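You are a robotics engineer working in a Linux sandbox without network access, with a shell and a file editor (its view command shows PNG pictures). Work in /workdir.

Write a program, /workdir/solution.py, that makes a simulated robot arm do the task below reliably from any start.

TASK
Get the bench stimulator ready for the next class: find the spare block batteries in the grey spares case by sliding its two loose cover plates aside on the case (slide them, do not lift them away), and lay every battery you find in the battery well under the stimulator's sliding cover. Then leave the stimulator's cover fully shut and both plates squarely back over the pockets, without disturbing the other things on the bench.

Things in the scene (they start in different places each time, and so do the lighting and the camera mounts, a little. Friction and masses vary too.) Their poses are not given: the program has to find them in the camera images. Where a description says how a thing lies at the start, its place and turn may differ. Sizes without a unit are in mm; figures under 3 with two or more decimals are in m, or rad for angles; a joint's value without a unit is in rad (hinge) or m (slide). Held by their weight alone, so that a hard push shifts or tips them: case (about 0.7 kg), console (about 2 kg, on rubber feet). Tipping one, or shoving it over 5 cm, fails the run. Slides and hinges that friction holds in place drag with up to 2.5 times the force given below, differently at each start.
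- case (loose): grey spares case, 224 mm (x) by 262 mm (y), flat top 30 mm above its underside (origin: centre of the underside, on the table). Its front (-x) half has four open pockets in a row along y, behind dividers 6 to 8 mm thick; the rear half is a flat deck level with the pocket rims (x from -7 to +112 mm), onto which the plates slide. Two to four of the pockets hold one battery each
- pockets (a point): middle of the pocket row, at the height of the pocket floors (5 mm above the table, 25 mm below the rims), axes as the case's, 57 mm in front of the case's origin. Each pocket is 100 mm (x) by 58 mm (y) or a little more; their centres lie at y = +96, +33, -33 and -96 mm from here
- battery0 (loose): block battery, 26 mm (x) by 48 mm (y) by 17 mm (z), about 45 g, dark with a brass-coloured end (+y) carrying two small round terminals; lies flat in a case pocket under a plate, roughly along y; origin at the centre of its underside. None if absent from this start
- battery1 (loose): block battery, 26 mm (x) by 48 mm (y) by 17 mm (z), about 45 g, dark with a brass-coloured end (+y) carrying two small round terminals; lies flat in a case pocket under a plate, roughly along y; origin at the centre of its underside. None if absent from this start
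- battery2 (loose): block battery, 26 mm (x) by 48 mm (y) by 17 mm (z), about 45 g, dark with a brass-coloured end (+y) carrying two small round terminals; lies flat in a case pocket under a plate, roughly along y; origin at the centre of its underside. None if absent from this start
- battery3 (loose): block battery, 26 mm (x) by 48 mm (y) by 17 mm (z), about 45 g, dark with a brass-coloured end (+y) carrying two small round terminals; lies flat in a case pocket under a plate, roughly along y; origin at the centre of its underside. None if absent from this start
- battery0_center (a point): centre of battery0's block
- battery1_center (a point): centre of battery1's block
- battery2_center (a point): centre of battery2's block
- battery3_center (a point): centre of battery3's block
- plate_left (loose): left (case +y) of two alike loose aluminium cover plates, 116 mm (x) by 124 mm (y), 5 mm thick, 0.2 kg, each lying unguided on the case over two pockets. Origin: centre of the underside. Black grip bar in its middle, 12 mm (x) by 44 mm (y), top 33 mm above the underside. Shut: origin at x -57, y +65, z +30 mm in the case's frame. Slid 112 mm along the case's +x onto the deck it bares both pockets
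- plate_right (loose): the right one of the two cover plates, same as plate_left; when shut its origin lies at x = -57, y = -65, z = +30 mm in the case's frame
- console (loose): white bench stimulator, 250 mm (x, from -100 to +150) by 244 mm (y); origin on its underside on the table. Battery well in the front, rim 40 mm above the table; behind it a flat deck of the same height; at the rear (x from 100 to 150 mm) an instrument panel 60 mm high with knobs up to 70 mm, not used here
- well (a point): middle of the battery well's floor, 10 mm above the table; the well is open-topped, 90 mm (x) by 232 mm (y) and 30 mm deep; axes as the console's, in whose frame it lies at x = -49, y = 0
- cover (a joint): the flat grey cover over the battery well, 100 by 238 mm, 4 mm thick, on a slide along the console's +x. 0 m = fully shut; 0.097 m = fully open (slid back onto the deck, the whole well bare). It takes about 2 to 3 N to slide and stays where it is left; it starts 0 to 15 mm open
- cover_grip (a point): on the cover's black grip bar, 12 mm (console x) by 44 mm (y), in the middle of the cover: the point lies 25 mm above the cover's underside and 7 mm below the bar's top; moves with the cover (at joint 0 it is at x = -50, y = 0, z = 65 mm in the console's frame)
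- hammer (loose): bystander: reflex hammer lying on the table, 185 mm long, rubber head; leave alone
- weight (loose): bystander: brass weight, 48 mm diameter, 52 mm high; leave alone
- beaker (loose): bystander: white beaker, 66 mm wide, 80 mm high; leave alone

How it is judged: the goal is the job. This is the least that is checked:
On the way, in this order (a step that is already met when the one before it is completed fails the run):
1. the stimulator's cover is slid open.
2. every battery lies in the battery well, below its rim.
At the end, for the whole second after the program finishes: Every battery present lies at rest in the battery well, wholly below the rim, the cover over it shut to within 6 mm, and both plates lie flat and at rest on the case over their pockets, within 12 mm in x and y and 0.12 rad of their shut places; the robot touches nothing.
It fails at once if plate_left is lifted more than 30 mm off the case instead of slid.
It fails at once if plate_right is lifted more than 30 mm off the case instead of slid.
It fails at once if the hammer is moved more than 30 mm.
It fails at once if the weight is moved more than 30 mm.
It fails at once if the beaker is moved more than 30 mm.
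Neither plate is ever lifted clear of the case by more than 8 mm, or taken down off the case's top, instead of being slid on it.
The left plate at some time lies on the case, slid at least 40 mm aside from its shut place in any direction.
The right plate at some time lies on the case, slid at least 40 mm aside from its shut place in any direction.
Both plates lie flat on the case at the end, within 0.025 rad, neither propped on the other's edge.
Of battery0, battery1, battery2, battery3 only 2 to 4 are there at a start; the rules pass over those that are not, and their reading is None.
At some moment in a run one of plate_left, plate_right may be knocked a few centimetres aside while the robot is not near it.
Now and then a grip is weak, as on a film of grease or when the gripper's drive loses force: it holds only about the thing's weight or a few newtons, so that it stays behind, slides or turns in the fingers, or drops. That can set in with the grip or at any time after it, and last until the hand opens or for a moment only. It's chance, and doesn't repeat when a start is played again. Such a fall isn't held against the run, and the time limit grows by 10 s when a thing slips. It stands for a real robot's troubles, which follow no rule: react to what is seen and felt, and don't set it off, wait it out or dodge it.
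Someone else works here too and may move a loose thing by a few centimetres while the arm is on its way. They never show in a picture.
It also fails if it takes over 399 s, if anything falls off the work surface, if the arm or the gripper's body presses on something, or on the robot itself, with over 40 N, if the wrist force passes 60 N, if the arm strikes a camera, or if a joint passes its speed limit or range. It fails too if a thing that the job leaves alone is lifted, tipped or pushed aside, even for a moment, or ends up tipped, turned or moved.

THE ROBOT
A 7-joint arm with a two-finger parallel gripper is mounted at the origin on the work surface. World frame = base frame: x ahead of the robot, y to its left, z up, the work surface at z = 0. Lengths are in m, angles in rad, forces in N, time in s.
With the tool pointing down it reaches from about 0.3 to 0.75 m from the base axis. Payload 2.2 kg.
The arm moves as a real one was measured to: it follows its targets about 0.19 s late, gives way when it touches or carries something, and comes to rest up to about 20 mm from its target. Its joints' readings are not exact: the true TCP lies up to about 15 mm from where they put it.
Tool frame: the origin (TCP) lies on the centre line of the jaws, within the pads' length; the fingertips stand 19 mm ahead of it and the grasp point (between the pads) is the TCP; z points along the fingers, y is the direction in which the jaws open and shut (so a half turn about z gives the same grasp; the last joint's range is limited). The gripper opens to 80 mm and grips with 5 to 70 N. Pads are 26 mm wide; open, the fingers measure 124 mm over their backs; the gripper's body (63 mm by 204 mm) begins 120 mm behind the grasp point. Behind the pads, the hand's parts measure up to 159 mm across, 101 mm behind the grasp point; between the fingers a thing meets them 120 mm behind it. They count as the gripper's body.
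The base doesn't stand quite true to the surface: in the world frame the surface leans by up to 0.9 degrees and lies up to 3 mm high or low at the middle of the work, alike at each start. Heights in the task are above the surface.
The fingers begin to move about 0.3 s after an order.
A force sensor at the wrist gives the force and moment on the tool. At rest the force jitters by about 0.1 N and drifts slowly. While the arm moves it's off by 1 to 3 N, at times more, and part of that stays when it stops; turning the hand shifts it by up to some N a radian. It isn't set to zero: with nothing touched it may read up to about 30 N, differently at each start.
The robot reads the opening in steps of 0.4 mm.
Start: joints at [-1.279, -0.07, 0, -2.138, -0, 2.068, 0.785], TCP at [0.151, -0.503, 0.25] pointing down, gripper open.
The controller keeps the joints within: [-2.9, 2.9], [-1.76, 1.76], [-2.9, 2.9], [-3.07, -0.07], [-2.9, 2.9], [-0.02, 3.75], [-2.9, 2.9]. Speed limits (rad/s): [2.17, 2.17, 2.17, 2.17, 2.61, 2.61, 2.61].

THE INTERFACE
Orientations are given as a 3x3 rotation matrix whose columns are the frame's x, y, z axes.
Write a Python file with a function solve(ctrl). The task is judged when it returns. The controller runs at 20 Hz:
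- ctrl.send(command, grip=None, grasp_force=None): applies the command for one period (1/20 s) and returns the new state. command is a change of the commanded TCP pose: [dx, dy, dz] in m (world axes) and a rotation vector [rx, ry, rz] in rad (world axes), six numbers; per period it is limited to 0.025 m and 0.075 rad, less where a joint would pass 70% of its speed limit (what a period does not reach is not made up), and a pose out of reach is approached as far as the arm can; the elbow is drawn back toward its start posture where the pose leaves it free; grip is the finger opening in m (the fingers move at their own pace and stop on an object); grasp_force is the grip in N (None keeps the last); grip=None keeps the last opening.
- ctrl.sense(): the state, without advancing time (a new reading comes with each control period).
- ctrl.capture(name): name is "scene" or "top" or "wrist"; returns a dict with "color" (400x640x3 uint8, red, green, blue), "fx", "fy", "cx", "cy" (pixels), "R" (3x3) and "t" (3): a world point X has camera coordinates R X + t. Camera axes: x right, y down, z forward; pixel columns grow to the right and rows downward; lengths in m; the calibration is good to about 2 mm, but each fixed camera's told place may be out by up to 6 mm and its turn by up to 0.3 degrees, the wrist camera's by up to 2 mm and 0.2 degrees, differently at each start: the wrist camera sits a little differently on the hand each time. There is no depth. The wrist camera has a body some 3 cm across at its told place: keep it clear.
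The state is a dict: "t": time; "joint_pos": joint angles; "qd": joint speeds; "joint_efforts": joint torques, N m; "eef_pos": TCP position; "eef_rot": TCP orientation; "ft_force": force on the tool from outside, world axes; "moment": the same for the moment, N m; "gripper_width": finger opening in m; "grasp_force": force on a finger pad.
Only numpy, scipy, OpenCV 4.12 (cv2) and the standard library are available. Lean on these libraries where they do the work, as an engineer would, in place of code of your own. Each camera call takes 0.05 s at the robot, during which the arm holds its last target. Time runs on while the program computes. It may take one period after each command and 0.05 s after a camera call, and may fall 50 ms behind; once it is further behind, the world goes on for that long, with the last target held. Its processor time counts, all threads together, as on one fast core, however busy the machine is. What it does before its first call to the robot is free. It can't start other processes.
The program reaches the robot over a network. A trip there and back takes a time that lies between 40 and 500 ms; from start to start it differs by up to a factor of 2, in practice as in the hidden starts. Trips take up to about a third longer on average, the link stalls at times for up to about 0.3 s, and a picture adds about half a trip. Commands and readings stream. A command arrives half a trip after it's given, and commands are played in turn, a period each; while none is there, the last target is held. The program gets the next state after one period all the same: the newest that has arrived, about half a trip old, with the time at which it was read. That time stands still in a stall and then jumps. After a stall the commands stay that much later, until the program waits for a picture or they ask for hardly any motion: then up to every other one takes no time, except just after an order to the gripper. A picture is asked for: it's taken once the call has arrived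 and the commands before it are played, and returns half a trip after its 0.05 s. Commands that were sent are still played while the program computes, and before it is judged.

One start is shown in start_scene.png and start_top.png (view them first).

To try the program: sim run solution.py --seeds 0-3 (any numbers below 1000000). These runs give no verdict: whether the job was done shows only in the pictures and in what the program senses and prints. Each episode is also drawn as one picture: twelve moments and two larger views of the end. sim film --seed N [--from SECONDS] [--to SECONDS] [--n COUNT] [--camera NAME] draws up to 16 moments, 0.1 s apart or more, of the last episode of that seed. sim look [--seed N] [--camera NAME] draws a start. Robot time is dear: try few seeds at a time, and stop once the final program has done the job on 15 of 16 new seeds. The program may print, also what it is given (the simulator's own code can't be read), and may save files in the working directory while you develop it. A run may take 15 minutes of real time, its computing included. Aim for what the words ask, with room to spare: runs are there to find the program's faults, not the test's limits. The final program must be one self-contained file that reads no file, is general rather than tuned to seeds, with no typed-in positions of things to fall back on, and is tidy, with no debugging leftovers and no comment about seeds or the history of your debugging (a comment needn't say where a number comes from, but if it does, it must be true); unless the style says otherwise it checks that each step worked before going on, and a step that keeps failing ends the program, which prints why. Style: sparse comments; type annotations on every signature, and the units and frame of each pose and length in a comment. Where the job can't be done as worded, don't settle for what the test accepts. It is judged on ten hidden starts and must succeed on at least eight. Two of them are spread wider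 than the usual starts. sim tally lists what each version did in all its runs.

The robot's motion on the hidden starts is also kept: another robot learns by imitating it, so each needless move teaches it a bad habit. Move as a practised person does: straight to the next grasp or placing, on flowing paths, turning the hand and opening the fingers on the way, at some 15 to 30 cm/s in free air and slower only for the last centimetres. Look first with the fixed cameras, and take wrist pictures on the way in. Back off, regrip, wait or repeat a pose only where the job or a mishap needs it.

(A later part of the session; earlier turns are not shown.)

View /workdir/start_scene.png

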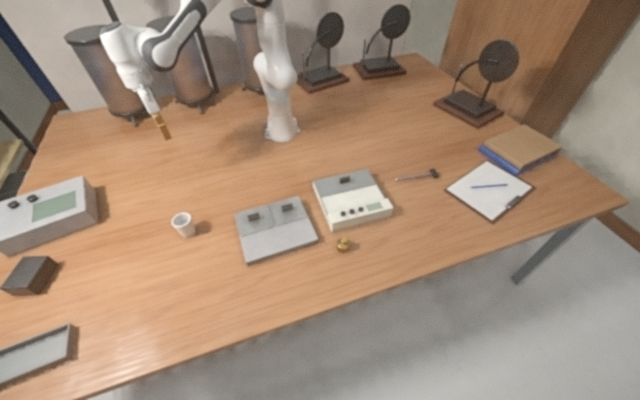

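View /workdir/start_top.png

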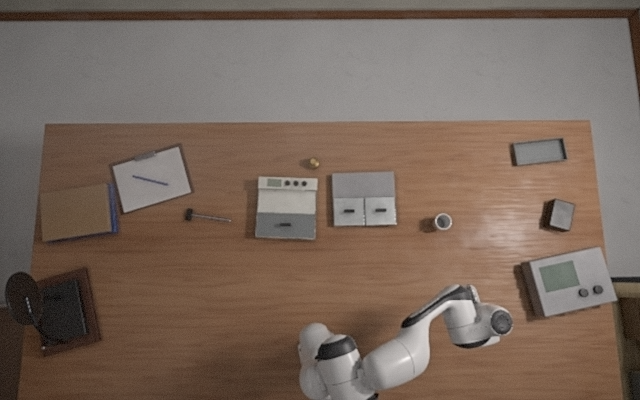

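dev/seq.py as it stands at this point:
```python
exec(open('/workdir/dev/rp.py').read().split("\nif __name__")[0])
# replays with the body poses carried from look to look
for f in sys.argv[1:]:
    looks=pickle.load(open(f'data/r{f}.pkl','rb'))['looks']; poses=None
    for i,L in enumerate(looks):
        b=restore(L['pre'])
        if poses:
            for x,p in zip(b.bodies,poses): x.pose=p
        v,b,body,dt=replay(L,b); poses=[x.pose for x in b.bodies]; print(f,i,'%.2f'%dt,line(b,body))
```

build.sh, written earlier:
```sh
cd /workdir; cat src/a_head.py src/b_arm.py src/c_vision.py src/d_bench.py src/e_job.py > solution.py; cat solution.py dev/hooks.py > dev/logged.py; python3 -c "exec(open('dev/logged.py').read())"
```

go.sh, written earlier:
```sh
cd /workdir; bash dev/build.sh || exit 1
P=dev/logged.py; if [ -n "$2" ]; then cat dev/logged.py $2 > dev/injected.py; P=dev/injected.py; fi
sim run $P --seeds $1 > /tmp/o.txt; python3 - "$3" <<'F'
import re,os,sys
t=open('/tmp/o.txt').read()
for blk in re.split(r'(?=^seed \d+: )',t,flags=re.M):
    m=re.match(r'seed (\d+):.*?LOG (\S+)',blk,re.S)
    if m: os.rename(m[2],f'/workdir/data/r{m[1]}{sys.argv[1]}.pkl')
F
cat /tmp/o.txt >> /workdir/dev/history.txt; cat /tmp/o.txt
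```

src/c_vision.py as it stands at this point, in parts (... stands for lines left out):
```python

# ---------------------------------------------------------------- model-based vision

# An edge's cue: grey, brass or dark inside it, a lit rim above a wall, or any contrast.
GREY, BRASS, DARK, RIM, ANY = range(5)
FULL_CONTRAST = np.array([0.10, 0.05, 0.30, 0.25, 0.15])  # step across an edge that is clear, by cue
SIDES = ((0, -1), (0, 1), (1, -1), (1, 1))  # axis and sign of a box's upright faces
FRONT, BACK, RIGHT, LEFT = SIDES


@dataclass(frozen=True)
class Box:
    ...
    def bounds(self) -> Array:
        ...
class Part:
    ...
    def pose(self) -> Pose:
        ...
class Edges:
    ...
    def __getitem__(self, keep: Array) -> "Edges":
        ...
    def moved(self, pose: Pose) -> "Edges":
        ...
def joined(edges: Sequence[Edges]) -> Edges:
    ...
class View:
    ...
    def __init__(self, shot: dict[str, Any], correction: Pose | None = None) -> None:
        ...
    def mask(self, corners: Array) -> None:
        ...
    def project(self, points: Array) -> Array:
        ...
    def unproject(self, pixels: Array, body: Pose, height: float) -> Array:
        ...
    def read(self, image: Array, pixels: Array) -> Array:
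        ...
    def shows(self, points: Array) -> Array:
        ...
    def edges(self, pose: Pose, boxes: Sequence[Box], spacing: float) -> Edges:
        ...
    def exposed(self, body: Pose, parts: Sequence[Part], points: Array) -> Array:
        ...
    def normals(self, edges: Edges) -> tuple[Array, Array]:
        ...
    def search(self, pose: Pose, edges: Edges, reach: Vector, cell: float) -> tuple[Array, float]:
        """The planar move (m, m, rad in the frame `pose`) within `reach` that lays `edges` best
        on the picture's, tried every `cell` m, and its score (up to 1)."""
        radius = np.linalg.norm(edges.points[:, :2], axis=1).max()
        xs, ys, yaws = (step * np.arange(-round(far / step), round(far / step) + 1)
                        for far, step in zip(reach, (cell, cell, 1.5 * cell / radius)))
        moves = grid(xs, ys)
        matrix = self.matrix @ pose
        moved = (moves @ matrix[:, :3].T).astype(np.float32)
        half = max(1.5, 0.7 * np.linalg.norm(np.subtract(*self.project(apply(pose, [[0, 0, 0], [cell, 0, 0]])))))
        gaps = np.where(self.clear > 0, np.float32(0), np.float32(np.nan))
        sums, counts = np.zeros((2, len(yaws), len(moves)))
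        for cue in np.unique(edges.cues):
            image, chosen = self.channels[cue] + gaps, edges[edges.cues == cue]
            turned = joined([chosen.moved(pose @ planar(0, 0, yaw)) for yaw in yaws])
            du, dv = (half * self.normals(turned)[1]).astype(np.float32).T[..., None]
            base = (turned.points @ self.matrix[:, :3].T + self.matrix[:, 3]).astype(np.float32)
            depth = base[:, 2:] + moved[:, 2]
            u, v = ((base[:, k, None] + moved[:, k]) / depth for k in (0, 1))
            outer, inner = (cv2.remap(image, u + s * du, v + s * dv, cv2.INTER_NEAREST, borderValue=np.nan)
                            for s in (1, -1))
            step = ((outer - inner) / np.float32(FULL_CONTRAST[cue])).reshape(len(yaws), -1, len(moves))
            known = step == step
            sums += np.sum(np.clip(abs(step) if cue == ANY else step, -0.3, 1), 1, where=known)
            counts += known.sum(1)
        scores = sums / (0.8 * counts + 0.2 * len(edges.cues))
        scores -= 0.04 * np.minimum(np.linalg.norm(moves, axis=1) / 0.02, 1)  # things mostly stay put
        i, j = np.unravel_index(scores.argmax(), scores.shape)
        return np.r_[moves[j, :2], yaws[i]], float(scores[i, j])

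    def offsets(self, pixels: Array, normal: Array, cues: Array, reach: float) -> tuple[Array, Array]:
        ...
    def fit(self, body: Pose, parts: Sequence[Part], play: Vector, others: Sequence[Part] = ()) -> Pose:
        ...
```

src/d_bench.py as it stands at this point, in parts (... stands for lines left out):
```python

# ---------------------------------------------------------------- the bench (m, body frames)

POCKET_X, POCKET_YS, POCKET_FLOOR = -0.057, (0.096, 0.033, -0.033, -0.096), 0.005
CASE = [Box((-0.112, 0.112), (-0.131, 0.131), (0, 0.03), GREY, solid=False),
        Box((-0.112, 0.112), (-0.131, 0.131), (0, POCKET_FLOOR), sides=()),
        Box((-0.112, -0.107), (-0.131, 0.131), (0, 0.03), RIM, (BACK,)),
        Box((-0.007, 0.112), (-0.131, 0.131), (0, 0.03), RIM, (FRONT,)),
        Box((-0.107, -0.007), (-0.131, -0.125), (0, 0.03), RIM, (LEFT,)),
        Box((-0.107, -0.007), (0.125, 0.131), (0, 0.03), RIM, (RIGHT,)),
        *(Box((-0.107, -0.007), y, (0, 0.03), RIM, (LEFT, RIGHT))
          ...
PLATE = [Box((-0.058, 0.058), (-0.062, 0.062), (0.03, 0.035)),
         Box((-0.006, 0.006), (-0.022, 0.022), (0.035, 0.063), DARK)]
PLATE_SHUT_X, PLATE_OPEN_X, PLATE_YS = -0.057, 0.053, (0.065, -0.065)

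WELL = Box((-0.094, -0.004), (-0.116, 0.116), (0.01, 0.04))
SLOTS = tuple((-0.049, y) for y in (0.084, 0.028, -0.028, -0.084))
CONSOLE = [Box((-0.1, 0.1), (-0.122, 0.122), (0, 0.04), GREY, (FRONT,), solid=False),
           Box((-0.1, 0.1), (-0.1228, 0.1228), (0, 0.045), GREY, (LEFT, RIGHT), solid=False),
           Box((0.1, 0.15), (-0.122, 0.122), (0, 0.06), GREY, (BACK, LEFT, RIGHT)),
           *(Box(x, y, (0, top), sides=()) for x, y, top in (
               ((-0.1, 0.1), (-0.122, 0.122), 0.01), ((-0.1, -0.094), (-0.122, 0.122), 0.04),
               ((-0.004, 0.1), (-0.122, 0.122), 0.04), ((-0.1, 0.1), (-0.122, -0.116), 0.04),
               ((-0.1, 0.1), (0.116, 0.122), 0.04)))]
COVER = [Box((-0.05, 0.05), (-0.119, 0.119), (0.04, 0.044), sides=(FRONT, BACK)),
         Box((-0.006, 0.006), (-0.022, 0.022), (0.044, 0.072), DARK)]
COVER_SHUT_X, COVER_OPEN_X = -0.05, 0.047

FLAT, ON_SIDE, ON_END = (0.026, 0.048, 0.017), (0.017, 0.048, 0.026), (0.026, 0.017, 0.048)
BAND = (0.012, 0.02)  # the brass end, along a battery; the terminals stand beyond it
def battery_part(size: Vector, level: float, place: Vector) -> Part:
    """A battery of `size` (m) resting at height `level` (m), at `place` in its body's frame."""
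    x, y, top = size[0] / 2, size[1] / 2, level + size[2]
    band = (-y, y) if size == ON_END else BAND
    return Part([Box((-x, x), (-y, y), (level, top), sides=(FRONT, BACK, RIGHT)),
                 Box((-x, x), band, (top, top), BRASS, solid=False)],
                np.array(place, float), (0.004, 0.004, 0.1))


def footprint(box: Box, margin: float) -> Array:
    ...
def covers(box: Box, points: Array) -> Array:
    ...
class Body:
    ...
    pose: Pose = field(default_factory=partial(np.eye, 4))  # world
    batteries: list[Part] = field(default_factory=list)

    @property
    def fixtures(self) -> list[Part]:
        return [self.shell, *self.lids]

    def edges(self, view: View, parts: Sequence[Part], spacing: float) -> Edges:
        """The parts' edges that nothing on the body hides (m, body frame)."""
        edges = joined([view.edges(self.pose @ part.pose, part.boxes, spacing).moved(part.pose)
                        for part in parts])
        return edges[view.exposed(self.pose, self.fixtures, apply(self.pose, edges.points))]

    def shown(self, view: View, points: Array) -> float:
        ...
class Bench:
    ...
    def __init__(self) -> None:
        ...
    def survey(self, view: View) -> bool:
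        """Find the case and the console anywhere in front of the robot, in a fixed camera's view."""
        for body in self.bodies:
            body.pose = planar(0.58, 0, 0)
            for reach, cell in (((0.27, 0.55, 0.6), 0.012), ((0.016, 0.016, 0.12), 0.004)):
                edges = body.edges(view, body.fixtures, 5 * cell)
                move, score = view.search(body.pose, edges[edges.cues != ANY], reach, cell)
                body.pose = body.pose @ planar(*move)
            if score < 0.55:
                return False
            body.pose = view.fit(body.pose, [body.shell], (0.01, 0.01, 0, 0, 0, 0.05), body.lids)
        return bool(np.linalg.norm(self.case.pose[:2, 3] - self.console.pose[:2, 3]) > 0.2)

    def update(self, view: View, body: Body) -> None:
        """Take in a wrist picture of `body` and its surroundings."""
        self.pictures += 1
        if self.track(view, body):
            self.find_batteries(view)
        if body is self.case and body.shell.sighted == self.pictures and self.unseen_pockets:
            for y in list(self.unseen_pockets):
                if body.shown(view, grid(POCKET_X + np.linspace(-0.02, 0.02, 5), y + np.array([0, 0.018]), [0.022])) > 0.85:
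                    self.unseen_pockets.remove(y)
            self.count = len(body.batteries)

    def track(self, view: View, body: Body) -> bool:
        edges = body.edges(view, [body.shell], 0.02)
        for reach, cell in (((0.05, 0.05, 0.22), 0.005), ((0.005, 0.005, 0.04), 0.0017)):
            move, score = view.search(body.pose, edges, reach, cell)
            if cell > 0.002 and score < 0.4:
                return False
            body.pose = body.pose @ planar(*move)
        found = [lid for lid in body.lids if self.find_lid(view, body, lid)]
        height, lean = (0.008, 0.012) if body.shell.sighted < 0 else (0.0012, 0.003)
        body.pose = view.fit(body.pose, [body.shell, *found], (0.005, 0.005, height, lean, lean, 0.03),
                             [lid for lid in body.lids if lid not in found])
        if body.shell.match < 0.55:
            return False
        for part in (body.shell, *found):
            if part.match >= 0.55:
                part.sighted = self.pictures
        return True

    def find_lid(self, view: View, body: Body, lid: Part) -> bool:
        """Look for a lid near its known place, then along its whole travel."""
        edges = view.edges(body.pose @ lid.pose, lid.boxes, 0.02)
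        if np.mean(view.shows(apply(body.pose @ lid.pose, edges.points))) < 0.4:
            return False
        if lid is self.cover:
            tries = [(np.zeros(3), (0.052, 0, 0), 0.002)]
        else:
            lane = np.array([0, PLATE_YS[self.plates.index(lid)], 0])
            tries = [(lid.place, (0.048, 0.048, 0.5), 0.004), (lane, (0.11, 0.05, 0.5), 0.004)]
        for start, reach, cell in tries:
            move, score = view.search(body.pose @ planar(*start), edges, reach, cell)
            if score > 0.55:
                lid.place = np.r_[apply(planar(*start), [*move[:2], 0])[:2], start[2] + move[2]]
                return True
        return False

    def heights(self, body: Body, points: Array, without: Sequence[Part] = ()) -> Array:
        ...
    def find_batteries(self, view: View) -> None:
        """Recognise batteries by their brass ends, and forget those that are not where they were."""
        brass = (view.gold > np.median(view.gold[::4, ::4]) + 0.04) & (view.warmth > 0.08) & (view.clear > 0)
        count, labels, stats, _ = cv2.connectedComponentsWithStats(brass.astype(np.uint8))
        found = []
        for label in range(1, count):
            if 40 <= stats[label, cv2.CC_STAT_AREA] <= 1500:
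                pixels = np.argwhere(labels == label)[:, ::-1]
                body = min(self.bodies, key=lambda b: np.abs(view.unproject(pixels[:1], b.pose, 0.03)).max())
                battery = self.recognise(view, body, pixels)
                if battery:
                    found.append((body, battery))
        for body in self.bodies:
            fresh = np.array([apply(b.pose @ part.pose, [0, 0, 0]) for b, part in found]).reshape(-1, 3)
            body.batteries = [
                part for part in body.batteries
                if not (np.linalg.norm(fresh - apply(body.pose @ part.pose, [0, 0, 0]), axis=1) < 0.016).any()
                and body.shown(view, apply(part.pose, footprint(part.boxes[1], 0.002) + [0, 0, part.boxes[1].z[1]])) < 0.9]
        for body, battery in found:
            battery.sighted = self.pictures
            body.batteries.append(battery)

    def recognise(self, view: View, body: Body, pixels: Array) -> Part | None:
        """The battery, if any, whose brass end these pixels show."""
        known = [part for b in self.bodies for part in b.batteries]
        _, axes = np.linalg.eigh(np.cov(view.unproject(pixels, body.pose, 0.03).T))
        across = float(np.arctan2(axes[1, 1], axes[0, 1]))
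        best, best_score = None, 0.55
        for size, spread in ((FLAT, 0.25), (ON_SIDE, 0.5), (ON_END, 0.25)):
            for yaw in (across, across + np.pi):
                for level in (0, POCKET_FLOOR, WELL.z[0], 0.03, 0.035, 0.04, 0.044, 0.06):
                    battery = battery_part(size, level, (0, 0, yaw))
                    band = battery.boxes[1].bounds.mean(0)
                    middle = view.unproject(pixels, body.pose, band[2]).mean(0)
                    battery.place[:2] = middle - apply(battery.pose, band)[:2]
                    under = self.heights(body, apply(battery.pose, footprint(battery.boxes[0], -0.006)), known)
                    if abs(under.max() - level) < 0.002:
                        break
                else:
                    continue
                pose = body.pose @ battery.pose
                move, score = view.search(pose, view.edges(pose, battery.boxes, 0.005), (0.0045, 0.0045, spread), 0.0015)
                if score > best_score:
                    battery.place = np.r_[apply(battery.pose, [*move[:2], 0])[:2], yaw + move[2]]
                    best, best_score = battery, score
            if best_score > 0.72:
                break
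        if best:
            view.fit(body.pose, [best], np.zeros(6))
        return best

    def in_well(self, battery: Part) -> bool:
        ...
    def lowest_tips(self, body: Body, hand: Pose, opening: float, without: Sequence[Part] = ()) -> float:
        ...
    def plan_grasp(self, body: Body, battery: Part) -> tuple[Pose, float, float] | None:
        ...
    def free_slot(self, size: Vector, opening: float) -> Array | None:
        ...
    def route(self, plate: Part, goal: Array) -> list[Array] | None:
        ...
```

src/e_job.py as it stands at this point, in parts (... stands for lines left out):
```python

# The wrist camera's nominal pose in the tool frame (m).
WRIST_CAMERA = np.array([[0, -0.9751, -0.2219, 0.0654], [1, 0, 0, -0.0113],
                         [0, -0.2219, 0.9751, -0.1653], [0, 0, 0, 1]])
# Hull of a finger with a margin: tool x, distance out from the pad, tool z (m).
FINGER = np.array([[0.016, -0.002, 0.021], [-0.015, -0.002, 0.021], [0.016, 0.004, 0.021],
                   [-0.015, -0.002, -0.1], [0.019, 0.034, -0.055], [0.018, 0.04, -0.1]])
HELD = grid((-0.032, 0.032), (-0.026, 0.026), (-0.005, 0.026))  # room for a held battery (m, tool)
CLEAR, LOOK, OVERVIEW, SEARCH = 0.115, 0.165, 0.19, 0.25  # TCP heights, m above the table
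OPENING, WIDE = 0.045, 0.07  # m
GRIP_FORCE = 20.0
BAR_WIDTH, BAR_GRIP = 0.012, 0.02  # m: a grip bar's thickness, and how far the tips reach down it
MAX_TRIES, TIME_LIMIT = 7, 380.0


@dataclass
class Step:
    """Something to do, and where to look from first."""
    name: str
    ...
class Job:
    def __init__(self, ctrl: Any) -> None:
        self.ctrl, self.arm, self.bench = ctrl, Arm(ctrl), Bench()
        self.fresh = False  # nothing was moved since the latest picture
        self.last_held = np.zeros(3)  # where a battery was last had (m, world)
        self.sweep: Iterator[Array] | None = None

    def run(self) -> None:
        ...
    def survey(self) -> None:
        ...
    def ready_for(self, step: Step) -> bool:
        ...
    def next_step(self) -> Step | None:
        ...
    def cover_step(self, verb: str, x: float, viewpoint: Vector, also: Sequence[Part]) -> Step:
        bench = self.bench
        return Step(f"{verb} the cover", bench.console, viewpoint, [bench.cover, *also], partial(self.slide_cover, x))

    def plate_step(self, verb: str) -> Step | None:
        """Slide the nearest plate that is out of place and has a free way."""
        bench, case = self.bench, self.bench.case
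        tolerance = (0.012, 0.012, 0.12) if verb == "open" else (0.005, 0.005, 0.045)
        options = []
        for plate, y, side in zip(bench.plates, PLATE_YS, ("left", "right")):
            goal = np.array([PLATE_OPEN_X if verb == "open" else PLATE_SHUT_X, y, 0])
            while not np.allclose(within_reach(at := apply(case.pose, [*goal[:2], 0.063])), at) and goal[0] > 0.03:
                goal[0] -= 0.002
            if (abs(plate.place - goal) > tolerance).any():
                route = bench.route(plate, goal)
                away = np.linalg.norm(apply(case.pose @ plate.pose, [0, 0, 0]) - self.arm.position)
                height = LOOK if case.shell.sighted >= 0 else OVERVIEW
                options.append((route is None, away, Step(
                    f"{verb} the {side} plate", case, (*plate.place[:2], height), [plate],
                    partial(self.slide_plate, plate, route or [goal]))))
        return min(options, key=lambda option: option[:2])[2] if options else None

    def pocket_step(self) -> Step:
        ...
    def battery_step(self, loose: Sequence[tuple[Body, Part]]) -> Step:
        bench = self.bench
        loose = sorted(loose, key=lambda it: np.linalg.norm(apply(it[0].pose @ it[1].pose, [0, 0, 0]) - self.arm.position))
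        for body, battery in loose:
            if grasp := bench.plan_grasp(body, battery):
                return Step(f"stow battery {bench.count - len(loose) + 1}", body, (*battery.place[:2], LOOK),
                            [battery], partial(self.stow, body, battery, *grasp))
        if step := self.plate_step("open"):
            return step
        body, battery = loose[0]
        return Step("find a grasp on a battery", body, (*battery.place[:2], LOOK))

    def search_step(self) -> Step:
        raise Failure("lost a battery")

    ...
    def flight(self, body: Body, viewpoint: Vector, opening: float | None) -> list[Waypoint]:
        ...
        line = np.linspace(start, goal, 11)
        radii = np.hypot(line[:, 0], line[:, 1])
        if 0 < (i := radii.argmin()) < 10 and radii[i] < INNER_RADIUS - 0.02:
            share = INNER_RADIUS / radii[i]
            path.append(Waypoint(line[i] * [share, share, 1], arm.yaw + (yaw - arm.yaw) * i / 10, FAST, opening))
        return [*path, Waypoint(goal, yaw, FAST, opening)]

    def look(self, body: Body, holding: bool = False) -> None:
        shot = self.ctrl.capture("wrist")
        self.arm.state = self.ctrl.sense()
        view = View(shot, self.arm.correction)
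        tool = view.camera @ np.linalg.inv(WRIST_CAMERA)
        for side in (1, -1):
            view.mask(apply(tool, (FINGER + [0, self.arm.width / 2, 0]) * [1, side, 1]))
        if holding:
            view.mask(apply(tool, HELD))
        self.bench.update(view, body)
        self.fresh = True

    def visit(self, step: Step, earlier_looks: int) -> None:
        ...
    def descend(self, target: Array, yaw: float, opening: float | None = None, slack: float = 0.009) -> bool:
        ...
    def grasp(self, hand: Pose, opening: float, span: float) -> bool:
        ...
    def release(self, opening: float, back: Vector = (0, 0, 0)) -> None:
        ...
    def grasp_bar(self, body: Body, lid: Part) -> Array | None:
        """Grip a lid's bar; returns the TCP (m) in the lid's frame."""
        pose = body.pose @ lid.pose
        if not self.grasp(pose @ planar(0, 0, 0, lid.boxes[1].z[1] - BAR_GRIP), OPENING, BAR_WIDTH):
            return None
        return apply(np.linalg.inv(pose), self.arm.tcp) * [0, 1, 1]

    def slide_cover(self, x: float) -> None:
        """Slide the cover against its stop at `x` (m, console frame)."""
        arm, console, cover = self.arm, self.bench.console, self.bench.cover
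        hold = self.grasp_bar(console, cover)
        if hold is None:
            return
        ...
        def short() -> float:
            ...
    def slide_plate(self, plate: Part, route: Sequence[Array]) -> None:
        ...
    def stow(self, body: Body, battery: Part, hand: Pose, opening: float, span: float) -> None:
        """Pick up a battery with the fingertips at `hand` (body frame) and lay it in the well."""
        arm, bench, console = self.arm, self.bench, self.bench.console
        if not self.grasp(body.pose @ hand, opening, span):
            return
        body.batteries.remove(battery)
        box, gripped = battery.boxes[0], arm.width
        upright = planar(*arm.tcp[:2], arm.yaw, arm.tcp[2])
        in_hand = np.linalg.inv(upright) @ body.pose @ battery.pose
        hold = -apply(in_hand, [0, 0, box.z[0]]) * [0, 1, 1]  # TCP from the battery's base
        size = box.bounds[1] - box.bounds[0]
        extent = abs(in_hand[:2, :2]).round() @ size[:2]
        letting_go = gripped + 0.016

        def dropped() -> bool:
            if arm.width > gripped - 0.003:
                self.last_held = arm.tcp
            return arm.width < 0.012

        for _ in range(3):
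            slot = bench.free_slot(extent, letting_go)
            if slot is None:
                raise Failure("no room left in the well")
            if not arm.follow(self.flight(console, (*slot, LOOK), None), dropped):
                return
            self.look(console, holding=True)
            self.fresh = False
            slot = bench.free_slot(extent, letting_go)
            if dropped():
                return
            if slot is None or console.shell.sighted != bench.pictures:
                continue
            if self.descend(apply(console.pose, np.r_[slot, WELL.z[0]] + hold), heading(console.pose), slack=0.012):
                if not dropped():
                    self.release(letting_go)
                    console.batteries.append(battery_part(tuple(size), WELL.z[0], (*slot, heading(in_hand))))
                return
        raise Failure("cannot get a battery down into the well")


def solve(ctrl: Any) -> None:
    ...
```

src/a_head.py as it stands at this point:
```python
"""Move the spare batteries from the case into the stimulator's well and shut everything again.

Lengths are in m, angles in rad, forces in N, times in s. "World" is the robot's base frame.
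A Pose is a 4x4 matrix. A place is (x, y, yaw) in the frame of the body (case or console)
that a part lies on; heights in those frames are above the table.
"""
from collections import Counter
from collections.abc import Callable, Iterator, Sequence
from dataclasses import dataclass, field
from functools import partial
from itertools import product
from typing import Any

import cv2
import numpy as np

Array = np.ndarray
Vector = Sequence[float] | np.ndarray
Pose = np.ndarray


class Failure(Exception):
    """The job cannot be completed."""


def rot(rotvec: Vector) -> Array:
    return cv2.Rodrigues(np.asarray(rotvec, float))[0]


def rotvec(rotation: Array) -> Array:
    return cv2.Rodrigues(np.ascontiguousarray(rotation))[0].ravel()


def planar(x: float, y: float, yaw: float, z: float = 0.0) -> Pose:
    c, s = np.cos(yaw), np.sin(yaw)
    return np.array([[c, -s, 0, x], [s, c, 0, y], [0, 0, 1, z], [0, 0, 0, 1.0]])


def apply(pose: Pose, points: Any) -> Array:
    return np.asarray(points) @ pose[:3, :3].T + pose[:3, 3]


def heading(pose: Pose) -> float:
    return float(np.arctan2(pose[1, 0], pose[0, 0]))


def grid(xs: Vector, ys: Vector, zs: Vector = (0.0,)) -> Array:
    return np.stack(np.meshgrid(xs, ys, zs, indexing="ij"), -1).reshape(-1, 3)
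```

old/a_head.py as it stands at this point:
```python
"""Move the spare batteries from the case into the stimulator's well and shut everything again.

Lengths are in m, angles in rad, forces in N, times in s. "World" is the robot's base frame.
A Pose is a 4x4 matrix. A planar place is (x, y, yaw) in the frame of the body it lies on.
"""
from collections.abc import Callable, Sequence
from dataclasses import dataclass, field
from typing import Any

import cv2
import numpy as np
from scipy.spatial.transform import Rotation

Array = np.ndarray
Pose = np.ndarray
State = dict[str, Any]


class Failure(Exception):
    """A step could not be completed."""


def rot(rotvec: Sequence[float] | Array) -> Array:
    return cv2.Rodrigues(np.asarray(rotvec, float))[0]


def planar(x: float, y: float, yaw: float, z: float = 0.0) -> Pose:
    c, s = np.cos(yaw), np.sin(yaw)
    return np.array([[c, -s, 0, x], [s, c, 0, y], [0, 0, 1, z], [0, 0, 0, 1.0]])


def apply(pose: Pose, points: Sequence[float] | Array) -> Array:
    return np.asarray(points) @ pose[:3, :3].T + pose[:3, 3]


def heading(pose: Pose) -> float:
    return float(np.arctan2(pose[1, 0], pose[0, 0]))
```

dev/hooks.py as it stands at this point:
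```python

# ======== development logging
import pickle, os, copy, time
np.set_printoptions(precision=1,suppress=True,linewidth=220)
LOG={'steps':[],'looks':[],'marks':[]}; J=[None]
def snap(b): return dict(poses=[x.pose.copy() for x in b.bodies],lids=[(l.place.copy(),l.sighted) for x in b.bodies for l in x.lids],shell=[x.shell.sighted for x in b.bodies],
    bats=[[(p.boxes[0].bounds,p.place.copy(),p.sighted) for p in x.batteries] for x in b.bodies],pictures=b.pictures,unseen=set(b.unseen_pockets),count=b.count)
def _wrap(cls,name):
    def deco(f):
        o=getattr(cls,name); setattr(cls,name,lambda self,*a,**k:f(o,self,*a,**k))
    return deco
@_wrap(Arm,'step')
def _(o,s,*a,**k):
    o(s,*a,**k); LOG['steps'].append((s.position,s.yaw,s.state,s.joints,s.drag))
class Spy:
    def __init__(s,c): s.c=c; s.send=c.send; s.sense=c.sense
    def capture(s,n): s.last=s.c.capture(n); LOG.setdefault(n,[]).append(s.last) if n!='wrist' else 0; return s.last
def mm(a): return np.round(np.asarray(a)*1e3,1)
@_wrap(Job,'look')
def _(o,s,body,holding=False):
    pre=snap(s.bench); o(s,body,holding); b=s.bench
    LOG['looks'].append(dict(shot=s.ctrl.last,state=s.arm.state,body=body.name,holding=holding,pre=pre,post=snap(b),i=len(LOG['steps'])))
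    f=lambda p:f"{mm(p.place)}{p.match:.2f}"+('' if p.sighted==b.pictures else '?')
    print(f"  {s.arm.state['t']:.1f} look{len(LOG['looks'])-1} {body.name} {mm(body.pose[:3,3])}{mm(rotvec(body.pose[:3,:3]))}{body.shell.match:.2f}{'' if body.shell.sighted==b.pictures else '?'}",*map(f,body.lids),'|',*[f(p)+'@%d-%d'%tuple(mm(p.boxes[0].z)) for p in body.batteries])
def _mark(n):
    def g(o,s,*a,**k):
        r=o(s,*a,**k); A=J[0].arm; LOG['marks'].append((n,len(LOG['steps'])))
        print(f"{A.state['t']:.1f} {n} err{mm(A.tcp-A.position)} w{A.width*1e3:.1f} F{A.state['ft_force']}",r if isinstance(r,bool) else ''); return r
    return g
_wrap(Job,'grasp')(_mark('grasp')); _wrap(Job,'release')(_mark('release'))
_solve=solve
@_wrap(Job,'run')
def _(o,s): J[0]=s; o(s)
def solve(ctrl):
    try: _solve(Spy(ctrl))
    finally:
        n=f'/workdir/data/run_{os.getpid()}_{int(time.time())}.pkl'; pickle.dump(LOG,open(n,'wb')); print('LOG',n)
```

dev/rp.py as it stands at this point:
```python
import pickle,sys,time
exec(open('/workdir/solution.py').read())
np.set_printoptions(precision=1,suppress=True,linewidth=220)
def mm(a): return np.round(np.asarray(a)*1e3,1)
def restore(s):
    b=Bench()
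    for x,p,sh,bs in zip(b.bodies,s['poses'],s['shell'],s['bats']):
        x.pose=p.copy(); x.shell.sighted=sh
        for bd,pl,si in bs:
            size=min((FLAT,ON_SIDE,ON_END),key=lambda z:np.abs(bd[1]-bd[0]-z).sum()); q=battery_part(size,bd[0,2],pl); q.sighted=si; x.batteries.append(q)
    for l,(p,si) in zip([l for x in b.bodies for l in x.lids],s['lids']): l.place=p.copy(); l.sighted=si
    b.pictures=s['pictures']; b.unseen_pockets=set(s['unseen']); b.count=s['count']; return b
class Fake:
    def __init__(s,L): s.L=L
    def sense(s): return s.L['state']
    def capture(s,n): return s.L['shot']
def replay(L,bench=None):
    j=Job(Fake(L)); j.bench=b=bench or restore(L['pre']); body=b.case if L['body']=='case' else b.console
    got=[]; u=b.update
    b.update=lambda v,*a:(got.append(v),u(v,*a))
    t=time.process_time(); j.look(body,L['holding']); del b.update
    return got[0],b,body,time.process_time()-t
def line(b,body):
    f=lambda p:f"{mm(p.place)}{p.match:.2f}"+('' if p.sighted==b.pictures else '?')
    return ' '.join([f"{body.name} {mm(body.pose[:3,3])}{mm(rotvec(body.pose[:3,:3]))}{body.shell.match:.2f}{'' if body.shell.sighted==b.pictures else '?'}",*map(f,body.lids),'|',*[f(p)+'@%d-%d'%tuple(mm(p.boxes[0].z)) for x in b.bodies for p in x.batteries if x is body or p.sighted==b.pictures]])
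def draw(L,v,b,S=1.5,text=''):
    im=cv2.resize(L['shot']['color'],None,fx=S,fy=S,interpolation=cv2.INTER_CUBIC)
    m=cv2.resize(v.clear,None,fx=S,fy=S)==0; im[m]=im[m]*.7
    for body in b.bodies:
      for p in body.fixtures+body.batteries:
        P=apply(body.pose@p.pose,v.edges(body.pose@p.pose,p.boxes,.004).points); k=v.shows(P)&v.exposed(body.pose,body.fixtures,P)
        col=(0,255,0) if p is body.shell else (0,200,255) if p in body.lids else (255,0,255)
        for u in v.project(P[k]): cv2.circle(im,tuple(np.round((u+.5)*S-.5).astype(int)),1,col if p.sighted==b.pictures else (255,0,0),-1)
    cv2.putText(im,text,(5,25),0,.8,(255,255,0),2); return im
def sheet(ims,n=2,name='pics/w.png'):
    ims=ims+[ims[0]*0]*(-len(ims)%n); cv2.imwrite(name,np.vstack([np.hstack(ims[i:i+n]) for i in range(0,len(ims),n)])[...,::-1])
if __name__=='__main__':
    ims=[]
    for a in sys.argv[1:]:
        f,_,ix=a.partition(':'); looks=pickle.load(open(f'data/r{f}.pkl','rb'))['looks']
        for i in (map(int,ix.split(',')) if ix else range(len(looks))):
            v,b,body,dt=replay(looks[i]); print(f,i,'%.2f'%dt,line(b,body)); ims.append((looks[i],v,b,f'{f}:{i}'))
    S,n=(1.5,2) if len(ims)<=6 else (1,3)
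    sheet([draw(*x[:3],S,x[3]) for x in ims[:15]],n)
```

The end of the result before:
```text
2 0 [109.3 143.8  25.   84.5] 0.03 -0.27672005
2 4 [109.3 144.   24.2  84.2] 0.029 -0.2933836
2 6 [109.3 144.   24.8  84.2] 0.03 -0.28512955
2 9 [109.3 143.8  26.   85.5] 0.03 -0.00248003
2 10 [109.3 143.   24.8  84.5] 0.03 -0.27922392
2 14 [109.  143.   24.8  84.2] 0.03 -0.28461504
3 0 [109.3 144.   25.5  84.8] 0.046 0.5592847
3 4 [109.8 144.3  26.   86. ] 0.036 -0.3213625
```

```bash
cd /workdir; cat > dev/ed.py <<'E'
def sub(f,a,b):
    t=open(f).read(); assert t.count(a)==1,(f,a,t.count(a)); open(f,'w').write(t.replace(a,b))
def between(f,a,z,b):
    t=open(f).read(); assert t.count(a)==1,(f,a,t.count(a)); i=t.index(a); j=t.index(z,i); open(f,'w').write(t[:i]+b+t[j:])
H='src/a_head.py';A='src/b_arm.py';V='src/c_vision.py'; B='src/d_bench.py'; J='src/e_job.py'
E
python3 - <<'E'
exec(open('dev/ed.py').read())
sub(V,"scores -= 0.04 * np.minimum(np.linalg.norm(moves, axis=1) / 0.02, 1)  # things mostly stay put",
 "travel = np.linalg.norm(moves, axis=1) + radius * abs(yaws[:, None])\n        scores -= 0.04 * np.minimum(travel / (3 * cell), 1)  # things mostly stay put")
sub(V,"GREY, BRASS, DARK, RIM, ANY","GREY, TINT, DARK, RIM, ANY")
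sub(V,"grey, brass or dark inside it","grey, yellow or green, or dark inside it")
sub(B,"(top, top), BRASS","(top, top), TINT")
sub(B,'''GREY, (BACK, LEFT, RIGHT)),
''','''GREY, (BACK, LEFT, RIGHT)),
           Box((0.1095, 0.1437), (0.025, 0.085), (0.0605, 0.0605), TINT, solid=False),  # display
''')
sub(B,'''POCKET_X, POCKET_YS''','''TABLE = np.array([[1, 0, 0, 0], [0, 1, -0.0097, 0], [0, 0.0097, 1, 0.0015], [0, 0, 0, 1]])  # world, calibrated

POCKET_X, POCKET_YS''')
sub(B,"body.pose = planar(0.58, 0, 0)","body.pose = TABLE @ planar(0.58, 0, 0)")
sub(B,'''            body.pose = view.fit(body.pose, [body.shell], (0.01, 0.01, 0, 0, 0, 0.05), body.lids)
''','''            fitted = view.fit(body.pose, [body.shell], (0.01, 0.01, 0, 0, 0, 0.05), body.lids)
            body.pose = TABLE @ planar(*fitted[:2, 3], heading(fitted))
''')
between(B,"    def update(self","    def find_lid",'''    def update(self, view: View, body: Body) -> None:
        """Take in a wrist picture of `body` and its surroundings."""
        self.pictures += 1
        tracked = self.track(view, body)
        self.find_batteries(view)
        if tracked and body is self.case and self.unseen_pockets:
            band = grid(POCKET_X + np.linspace(-0.02, 0.02, 5), (0, 0.018), [POCKET_FLOOR + FLAT[2]])
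            self.unseen_pockets = {y for y in self.unseen_pockets if body.shown(view, band + [0, y, 0]) < 0.85}
            self.count = len(body.batteries)

    def track(self, view: View, body: Body) -> bool:
        """Find the body and its lids near where they were; on failure nothing changes."""
        pose, places = body.pose, [lid.place for lid in body.lids]
        for reach in (0.05, 0.05, 0.1):
            edges = body.edges(view, [body.shell], 0.02)
            if np.mean(view.shows(apply(pose, edges.points))) < 0.15:
                break
            body.pose = pose @ planar(*view.search(pose, edges, (reach, reach, 0.22), 0.005)[0])
            body.pose = body.pose @ planar(*view.search(body.pose, edges, (0.005, 0.005, 0.04), 0.0017)[0])
            assumed = [lid.place for lid in body.lids]
            found = [lid for lid in body.lids if self.find_lid(view, body, lid)]
            height, lean = (0.003, 0.003) if body.shell.sighted < 0 else (0.0005, 0.001)
            body.pose = view.fit(body.pose, [body.shell, *found], (0.005, 0.005, height, lean, lean, 0.03),
                                 [lid for lid in body.lids if lid not in found])
            # A lid that lay elsewhere may have passed for the body's edge, so that needs a second go.
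            settled = all(np.abs(lid.place - place)[:2].max() < 0.01 for lid, place in zip(body.lids, assumed))
            if body.shell.match >= 0.55 and settled:
                for part in (body.shell, *found):
                    if part.match >= 0.55:
                        part.sighted = self.pictures
                return True
            body.pose = pose
        for lid, place in zip(body.lids, places):
            lid.place = place
        return False

''')
between(B,"        for body in self.bodies:\n            fresh","    def recognise",'''        spots = np.array([body.where(battery) for body, battery in found]).reshape(-1, 3)
        expected = np.zeros(len(found), bool)
        for body in self.bodies:
            for battery in list(body.batteries):
                same = np.linalg.norm(spots - body.where(battery), axis=1) < 0.016
                band = battery.boxes[1]
                expected |= same
                if same.any() or body.shown(view, apply(battery.pose, footprint(band, 0.002) + [0, 0, band.z[1]])) > 0.9:
                    body.batteries.remove(battery)
        for known, (body, battery) in sorted(zip(expected, found), key=lambda it: not it[0]):
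            at_home = battery.boxes[0].z[0] in (POCKET_FLOOR, WELL.z[0])
            if known or at_home or sum(len(b.batteries) for b in self.bodies) < self.count:
                battery.sighted = self.pictures
                body.batteries.append(battery)

''')
sub(B,'''    def edges(self, view: View, parts''','''    def where(self, part: Part) -> Array:
        """The point on the table (m, world) under a part's origin."""
        return (self.pose @ part.pose)[:3, 3]

    def edges(self, view: View, parts''')
sub(J,"HELD = grid((-0.032, 0.032), (-0.026, 0.026), (-0.005, 0.026))  # room for a held battery (m, tool)\n","")
sub(J,"def look(self, body: Body, holding: bool = False) -> None:\n",'def look(self, body: Body, held: Vector | None = None) -> None:\n        """Take a wrist picture; `held` is the size (m, across and along the jaws) of a thing in the hand."""\n')
sub(J,"        if holding:\n            view.mask(apply(tool, HELD))","        if held is not None:\n            x, y = held[1] / 2 + 0.006, held[0] / 2 + 0.002\n            view.mask(apply(tool, grid((-x, x), (-y, y), (0, 0.024))))")
sub(J,"self.look(console, holding=True)","self.look(console, extent)")
sub(J,"np.linalg.norm(apply(case.pose @ plate.pose, [0, 0, 0]) - self.arm.position)","np.linalg.norm(case.where(plate) - self.arm.position)")
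sub(J,"np.linalg.norm(apply(it[0].pose @ it[1].pose, [0, 0, 0]) - self.arm.position)","np.linalg.norm(it[0].where(it[1]) - self.arm.position)")
sub(J,"        self.sweep: Iterator[Array] | None = None\n","        self.sweeps = 0  # looks spent on a lost battery\n")
sub(H,"Callable, Iterator, Sequence","Callable, Sequence")
sub(J,'''        raise Failure("lost a battery")
''','''        """Look for a lost battery, first where it was last had."""
        if self.sweeps >= len(SWEEP):
            raise Failure("a battery is lost")
        spot = self.last_held + [*SWEEP[self.sweeps], 0]
        self.sweeps += 1
        body = min(self.bench.bodies, key=lambda b: np.linalg.norm(b.pose[:3, 3] - spot))
        return Step("find a lost battery", body, (*apply(np.linalg.inv(body.pose), spot)[:2], SEARCH), opening=0.08)
''')
sub(J,"MAX_TRIES,","SWEEP = ((0, -0.04), (0, -0.19), (0, 0.11), (0, 0.26), (0.08, 0.05), (0.08, -0.11), (0, -0.34))  # m, world\nMAX_TRIES,")
sub(J,"        body.batteries.remove(battery)\n","        body.batteries.remove(battery)\n        self.sweeps = 0\n")
sub('dev/hooks.py',"def _(o,s,body,holding=False):","def _(o,s,body,holding=None):")
sub('dev/rp.py',"j.look(body,L['holding'])","j.look(body,{True:(.026,.048),False:None}[L['holding']] if isinstance(L['holding'],bool) else L['holding'])")
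E
bash dev/build.sh; export OMP_NUM_THREADS=1; python3 dev/seq.py 2 3 | cut -c1-150
cat > dev/inj_taper.py <<'E'
@_wrap(Job,'slide_cover')
def _(o,s,x):
    o(s,x); a=s.arm; c=s.bench.console; y=heading(c.pose)
    for w in (.079,.068,.056):
        a.follow([Waypoint(np.r_[a.position[:2],.1],y,FAST),Waypoint(apply(c.pose,[-.049,0,.1]),y,FAST,w),Waypoint(apply(c.pose,[-.049,0,.068]),y,SLOW)]); a.wait(.6); F=a.state['ft_force'][2]; n=len(LOG['steps'])
        a.follow([Waypoint(apply(c.pose,[-.049,0,.024]),y,.03)],lambda:a.state['ft_force'][2]-F>5); a.wait(.5)
        print(w,a.width,[(mm(apply(np.linalg.inv(c.pose),kinematics(t[2]['joint_pos']+JOINT_ZERO)[0][:3,3]))[[0,2]]+[49,-59],round(t[2]['ft_force'][2]-F,1).item()) for t in LOG['steps'][n+12::4]])
    raise Failure('probe')
E
bash dev/go.sh 4 dev/inj_taper.py t
```

```text
2 0 0.12 console [ 540.  -286.1   -1. ][   0.2   -0.1 -138.1]0.98 [-44.1   0.    0. ]0.93 |
2 1 0.11 case [643.1 219.9   0.3][   0.    -0.  -131.9]0.87 [-56.7  66.6   2.6]0.96 [-55.9 -64.8  19.9]0.95 |
2 2 0.11 case [644.1 221.6   0.4][   0.     0.  -121.1]0.85 [-57.5  65.6  -8.6]0.95 [ 53. -65.   0.]0.00? | [-69.9 -94.6 -42.3]0.85@5-22
2 3 0.19 case [639.7 220.8   0.6][   0.1   -0.  -123.5]0.82 [58.3 63.6  1.2]0.92 [ 55.9 -69.1 -15.7]0.97 | [-64.2 -94.   56.6]0.91@5-22 [ -52.5   95.5
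2 4 0.05 console [ 540.5 -287.    -0.9][   0.2   -0.1 -136.9]0.94 [42.3  0.   0. ]0.00? |
2 5 0.15 case [641.  220.7   0.6][   0.1   -0.  -125.5]0.76 [51.  64.1  8.6]0.00? [ 55.5 -66.3  -9.2]1.00 | [ -63.1   33.1 6225.1]0.00?@5-22 [-65.2 -9
2 6 0.10 console [ 540.5 -286.8   -0.9][   0.3   -0.1 -140.1]0.94 [48.8  0.   0. ]0.91 | [ -52.8   87.  6268.3]0.89@10-27
2 7 0.13 case [641.8 221.6   0.9][   0.1   -0.1 -116. ]0.73 [57.4 63.9 -8.7]0.91 [ 50.4 -66.7  -1.1]0.00? | [ -57.2   35.1 6191.6]0.89@5-22
2 8 0.16 console [ 540.6 -287.6   -1. ][   0.3   -0.1 -140.7]0.90 [48.8  0.   0. ]0.88 | [ -52.8   87.5 6275.6]0.86@10-27 [ -52.    32.  6274.2]0.79@1
2 9 0.15 console [ 540.4 -287.    -0.9][   0.3   -0.1 -135.8]0.96 [47.7  0.   0. ]0.72 | [ -52.8   83.7 6277.4]0.00?@10-27 [-52.   31.6  -0.4]1.00@10-
2 10 0.16 console [ 540.7 -286.    -0.8][   0.4   -0.1 -138.6]0.95 [47.5  0.   0. ]0.98 | [ -52.4   87.4 6259.7]0.82@10-27 [ -51.4   30.8 6267.9]0.89@
2 11 0.27 case [640.3 221.4   1.1][   0.    -0.1 -122.6]0.72 [ 56.6  69.3 -47.5]0.89? [ 33.6 -53.8 -49.6]0.93 |
2 12 0.08 console [ 540.  -287.    -0.8][   0.4   -0.2 -140.3]0.93 [-49.2   0.    0. ]0.95 | [ -52.2   84.5 6266.2]0.00?@10-27 [ -51.1   27.6 6280.2]0
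2 13 0.10 case [640.7 221.7   1.1][   0.    -0.1 -125.8]0.80 [ 56.1  69.1 -68.2]0.00? [ 32.7 -57.9 -43.1]0.90 |
2 14 0.21 console [ 540.3 -286.9   -0.7][   0.4   -0.2 -138.1]0.97 [47.5  0.   0. ]0.87 | [ -52.3   87.  6262.9]0.89@10-27 [-51.6  30.5 -11.6]0.86@10-
2 15 0.12 case [640.7 224.1   1.3][  -0.    -0.1 -122. ]0.65 [ 56.5  66.6 -47.3]1.00 [ 33.1 -56.5 -56. ]0.88 |
2 16 0.08 case [640.3 223.6   1.4][   0.    -0.1 -122.6]0.79 [ 56.9  67.6 -49.8]0.87 [-57. -65.   0.]0.00? |
2 17 0.12 case [642.6 219.9   1.6][   0.    -0.1 -125.3]0.70 [-54.   70.6   7.8]0.97 [-54.4 -62.3  -0.7]0.97 |
3 0 0.07 console [561.7 279.4   4.2][   0.3   -0.5 -105.8]1.00 [-37.7   0.    0. ]0.97 |
3 1 0.10 case [ 543.8 -293.2   -0.8][-0.1 -0.2 21.2]1.00 [-59.   64.2  -1.9]1.00 [-55.9 -65.5  -3.4]0.80 |
3 2 0.12 case [ 543.2 -295.1   -1. ][ 0.  -0.2 26.1]0.77 [53.7 67.2  1.9]0.92 [-55.  -63.5  -7.9]1.00 | [-47.5  37.1 178.7]0.96@5-22
3 3 0.29 case [ 542.  -294.8   -1.1][-0.1 -0.1 22.9]0.73 [53.9 66.3  1.1]0.97 [ 53.5 -63.1   7.2]1.00 | [-47.1  33.3 158.5]0.96@5-22 [ -53.6   96.9 61
3 4 0.07 console [562.7 277.4   4.2][  0.3  -0.6 -96.3]0.95 [41.7  0.   0. ]0.00? |
3 5 0.25 case [ 539.4 -296.4   -1.2][ -0.1  -0.1 -12. ]0.77 [ 53.3  82.8 -13.7]1.00 [ 53.8 -63.1   5.8]0.00? | [-52.5 -94.8  27.1]0.00?@5-22 [ -52.8  
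3 6 0.19 case [ 545.  -292.8   -1.2][-0.1 -0.1 45.9]0.68 [ 51.5  76.4 -71.2]0.95 [ 53.8 -63.1   5.8]0.00? | [-52.5 -94.8  27.1]0.00?@5-22 [-49.4  34.1
3 7 0.12 case [ 544.1 -292.9   -1.2][-0.1 -0.1 40.6]0.62 [55.9 72.6 11.3]0.00? [ 53.8 -63.1   5.8]0.00? | [-52.5 -94.8  27.1]0.00?@5-22 [-48.5  33.7 1
3 8 0.22 case [ 538.7 -296.2   -1.3][ -0.1  -0.1 -10.8]0.84 [ 53.6  82.6 -13.1]1.00 [ 53.8 -63.1   5.8]0.00? | [-52.5 -94.8  27.1]0.00?@5-22 [-52.2  9
3 9 0.08 case [ 538.7 -296.2   -1.4][ -0.1  -0.1 -12. ]0.76 [ 53.4  82.7 -12.7]0.98 [ 53.8 -63.1   5.8]0.00? | [-52.5 -94.8  27.1]0.00?@5-22 [-52.4  9
3 10 0.07 case [ 538.6 -295.9   -1.4][-0.1 -0.1 -8.1]0.71 [ 54.5  74.  -18.6]0.00? [ 53.8 -63.1   5.8]0.00? | [-52.5 -94.8  27.1]0.00?@5-22 [-44.5  34
3 11 0.07 case [ 538.7 -295.9   -1.4][-0.1 -0.1 -7.2]0.66 [ 54.5  74.  -18.6]0.00? [ 53.8 -63.1   5.8]0.00? | [-52.5 -94.8  27.1]0.00?@5-22 [-44.9  35
3 12 0.07 case [ 538.7 -295.9   -1.4][-0.1 -0.1 -6.5]0.61 [ 54.5  74.  -18.6]0.00? [ 53.8 -63.1   5.8]0.00? | [-52.5 -94.8  27.1]0.00?@5-22 [-44.7  34
3 13 0.06 case [ 538.6 -296.3   -1.5][-0.1 -0.  -7.7]0.79 [ 54.   82.2 -18.3]1.00 [ 53.8 -63.1   5.8]0.00? | [-52.5 -94.8  27.1]0.00?@5-22 [-44.8  34.
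seed 4: ran (20.05 s, 0.22 s of it while the program computed)
  peaks (forces smoothed over 0.04 s; joint_speed as a share of its limit): {'wrist_N': 15.82, 'joint_speed': 0.41}
  printed:
      3.2 look0 console [ 528.7 -223.4   -2.2][  8.9   0.7 -98.3]1.00 [-46.6   0.    0. ]0.89 |
    5.5 grasp err[-0.4 -0.7 -0.1] w10.6 F[-10.6   0.3  -2. ] True
    7.3 release err[-4.1  0.2  0.4] w10.6 F[-16.5   0.6  -0.8] 
    0.079 0.078942 [(array([-2. ,  8.4]), -0.1), (array([-1.4,  7. ]), 0.2), (array([-1.2,  1.1]), -0.2), (array([ 0.6, -4.6]), 2.4), (array([ 0.7, -5.2]), 7.4), (array([ 0.8, -5.5]), 11.5)]
    0.068 0.067968 [(array([-1. ,  7.2]), 0.3), (array([-0.9,  1.4]), -0.2), (array([-1. , -4.9]), -0.0), (array([ -0.9, -11.1]), -0.3), (array([  0.7, -15.5]), 6.2), (array([  0.7, -15.6]), 7.0), (array([  0.8, -15.9]), 10.0)]
    0.056 0.055931999999999996 [(array([-0.9,  6.8]), 0.3), (array([-0.9,  1.9]), 0.2), (array([-1. , -5.3]), 0.2), (array([ -0.9, -11.3]), 0.4), (array([ -0.8, -17.2]), 0.1), (array([ -0.8, -23.2]), -0.2), (array([  0.7, -27.2]), 6.9), (array([  0.7, -27.3]), 6.9), (array([  0.7, -27.3]), 7.0)]
    Stopped: probe
    LOG /workdir/data/run_13674_1799220240.pkl
seed 4 drawn, picture: /workdir/pics/film_28_4.png
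1 run
```

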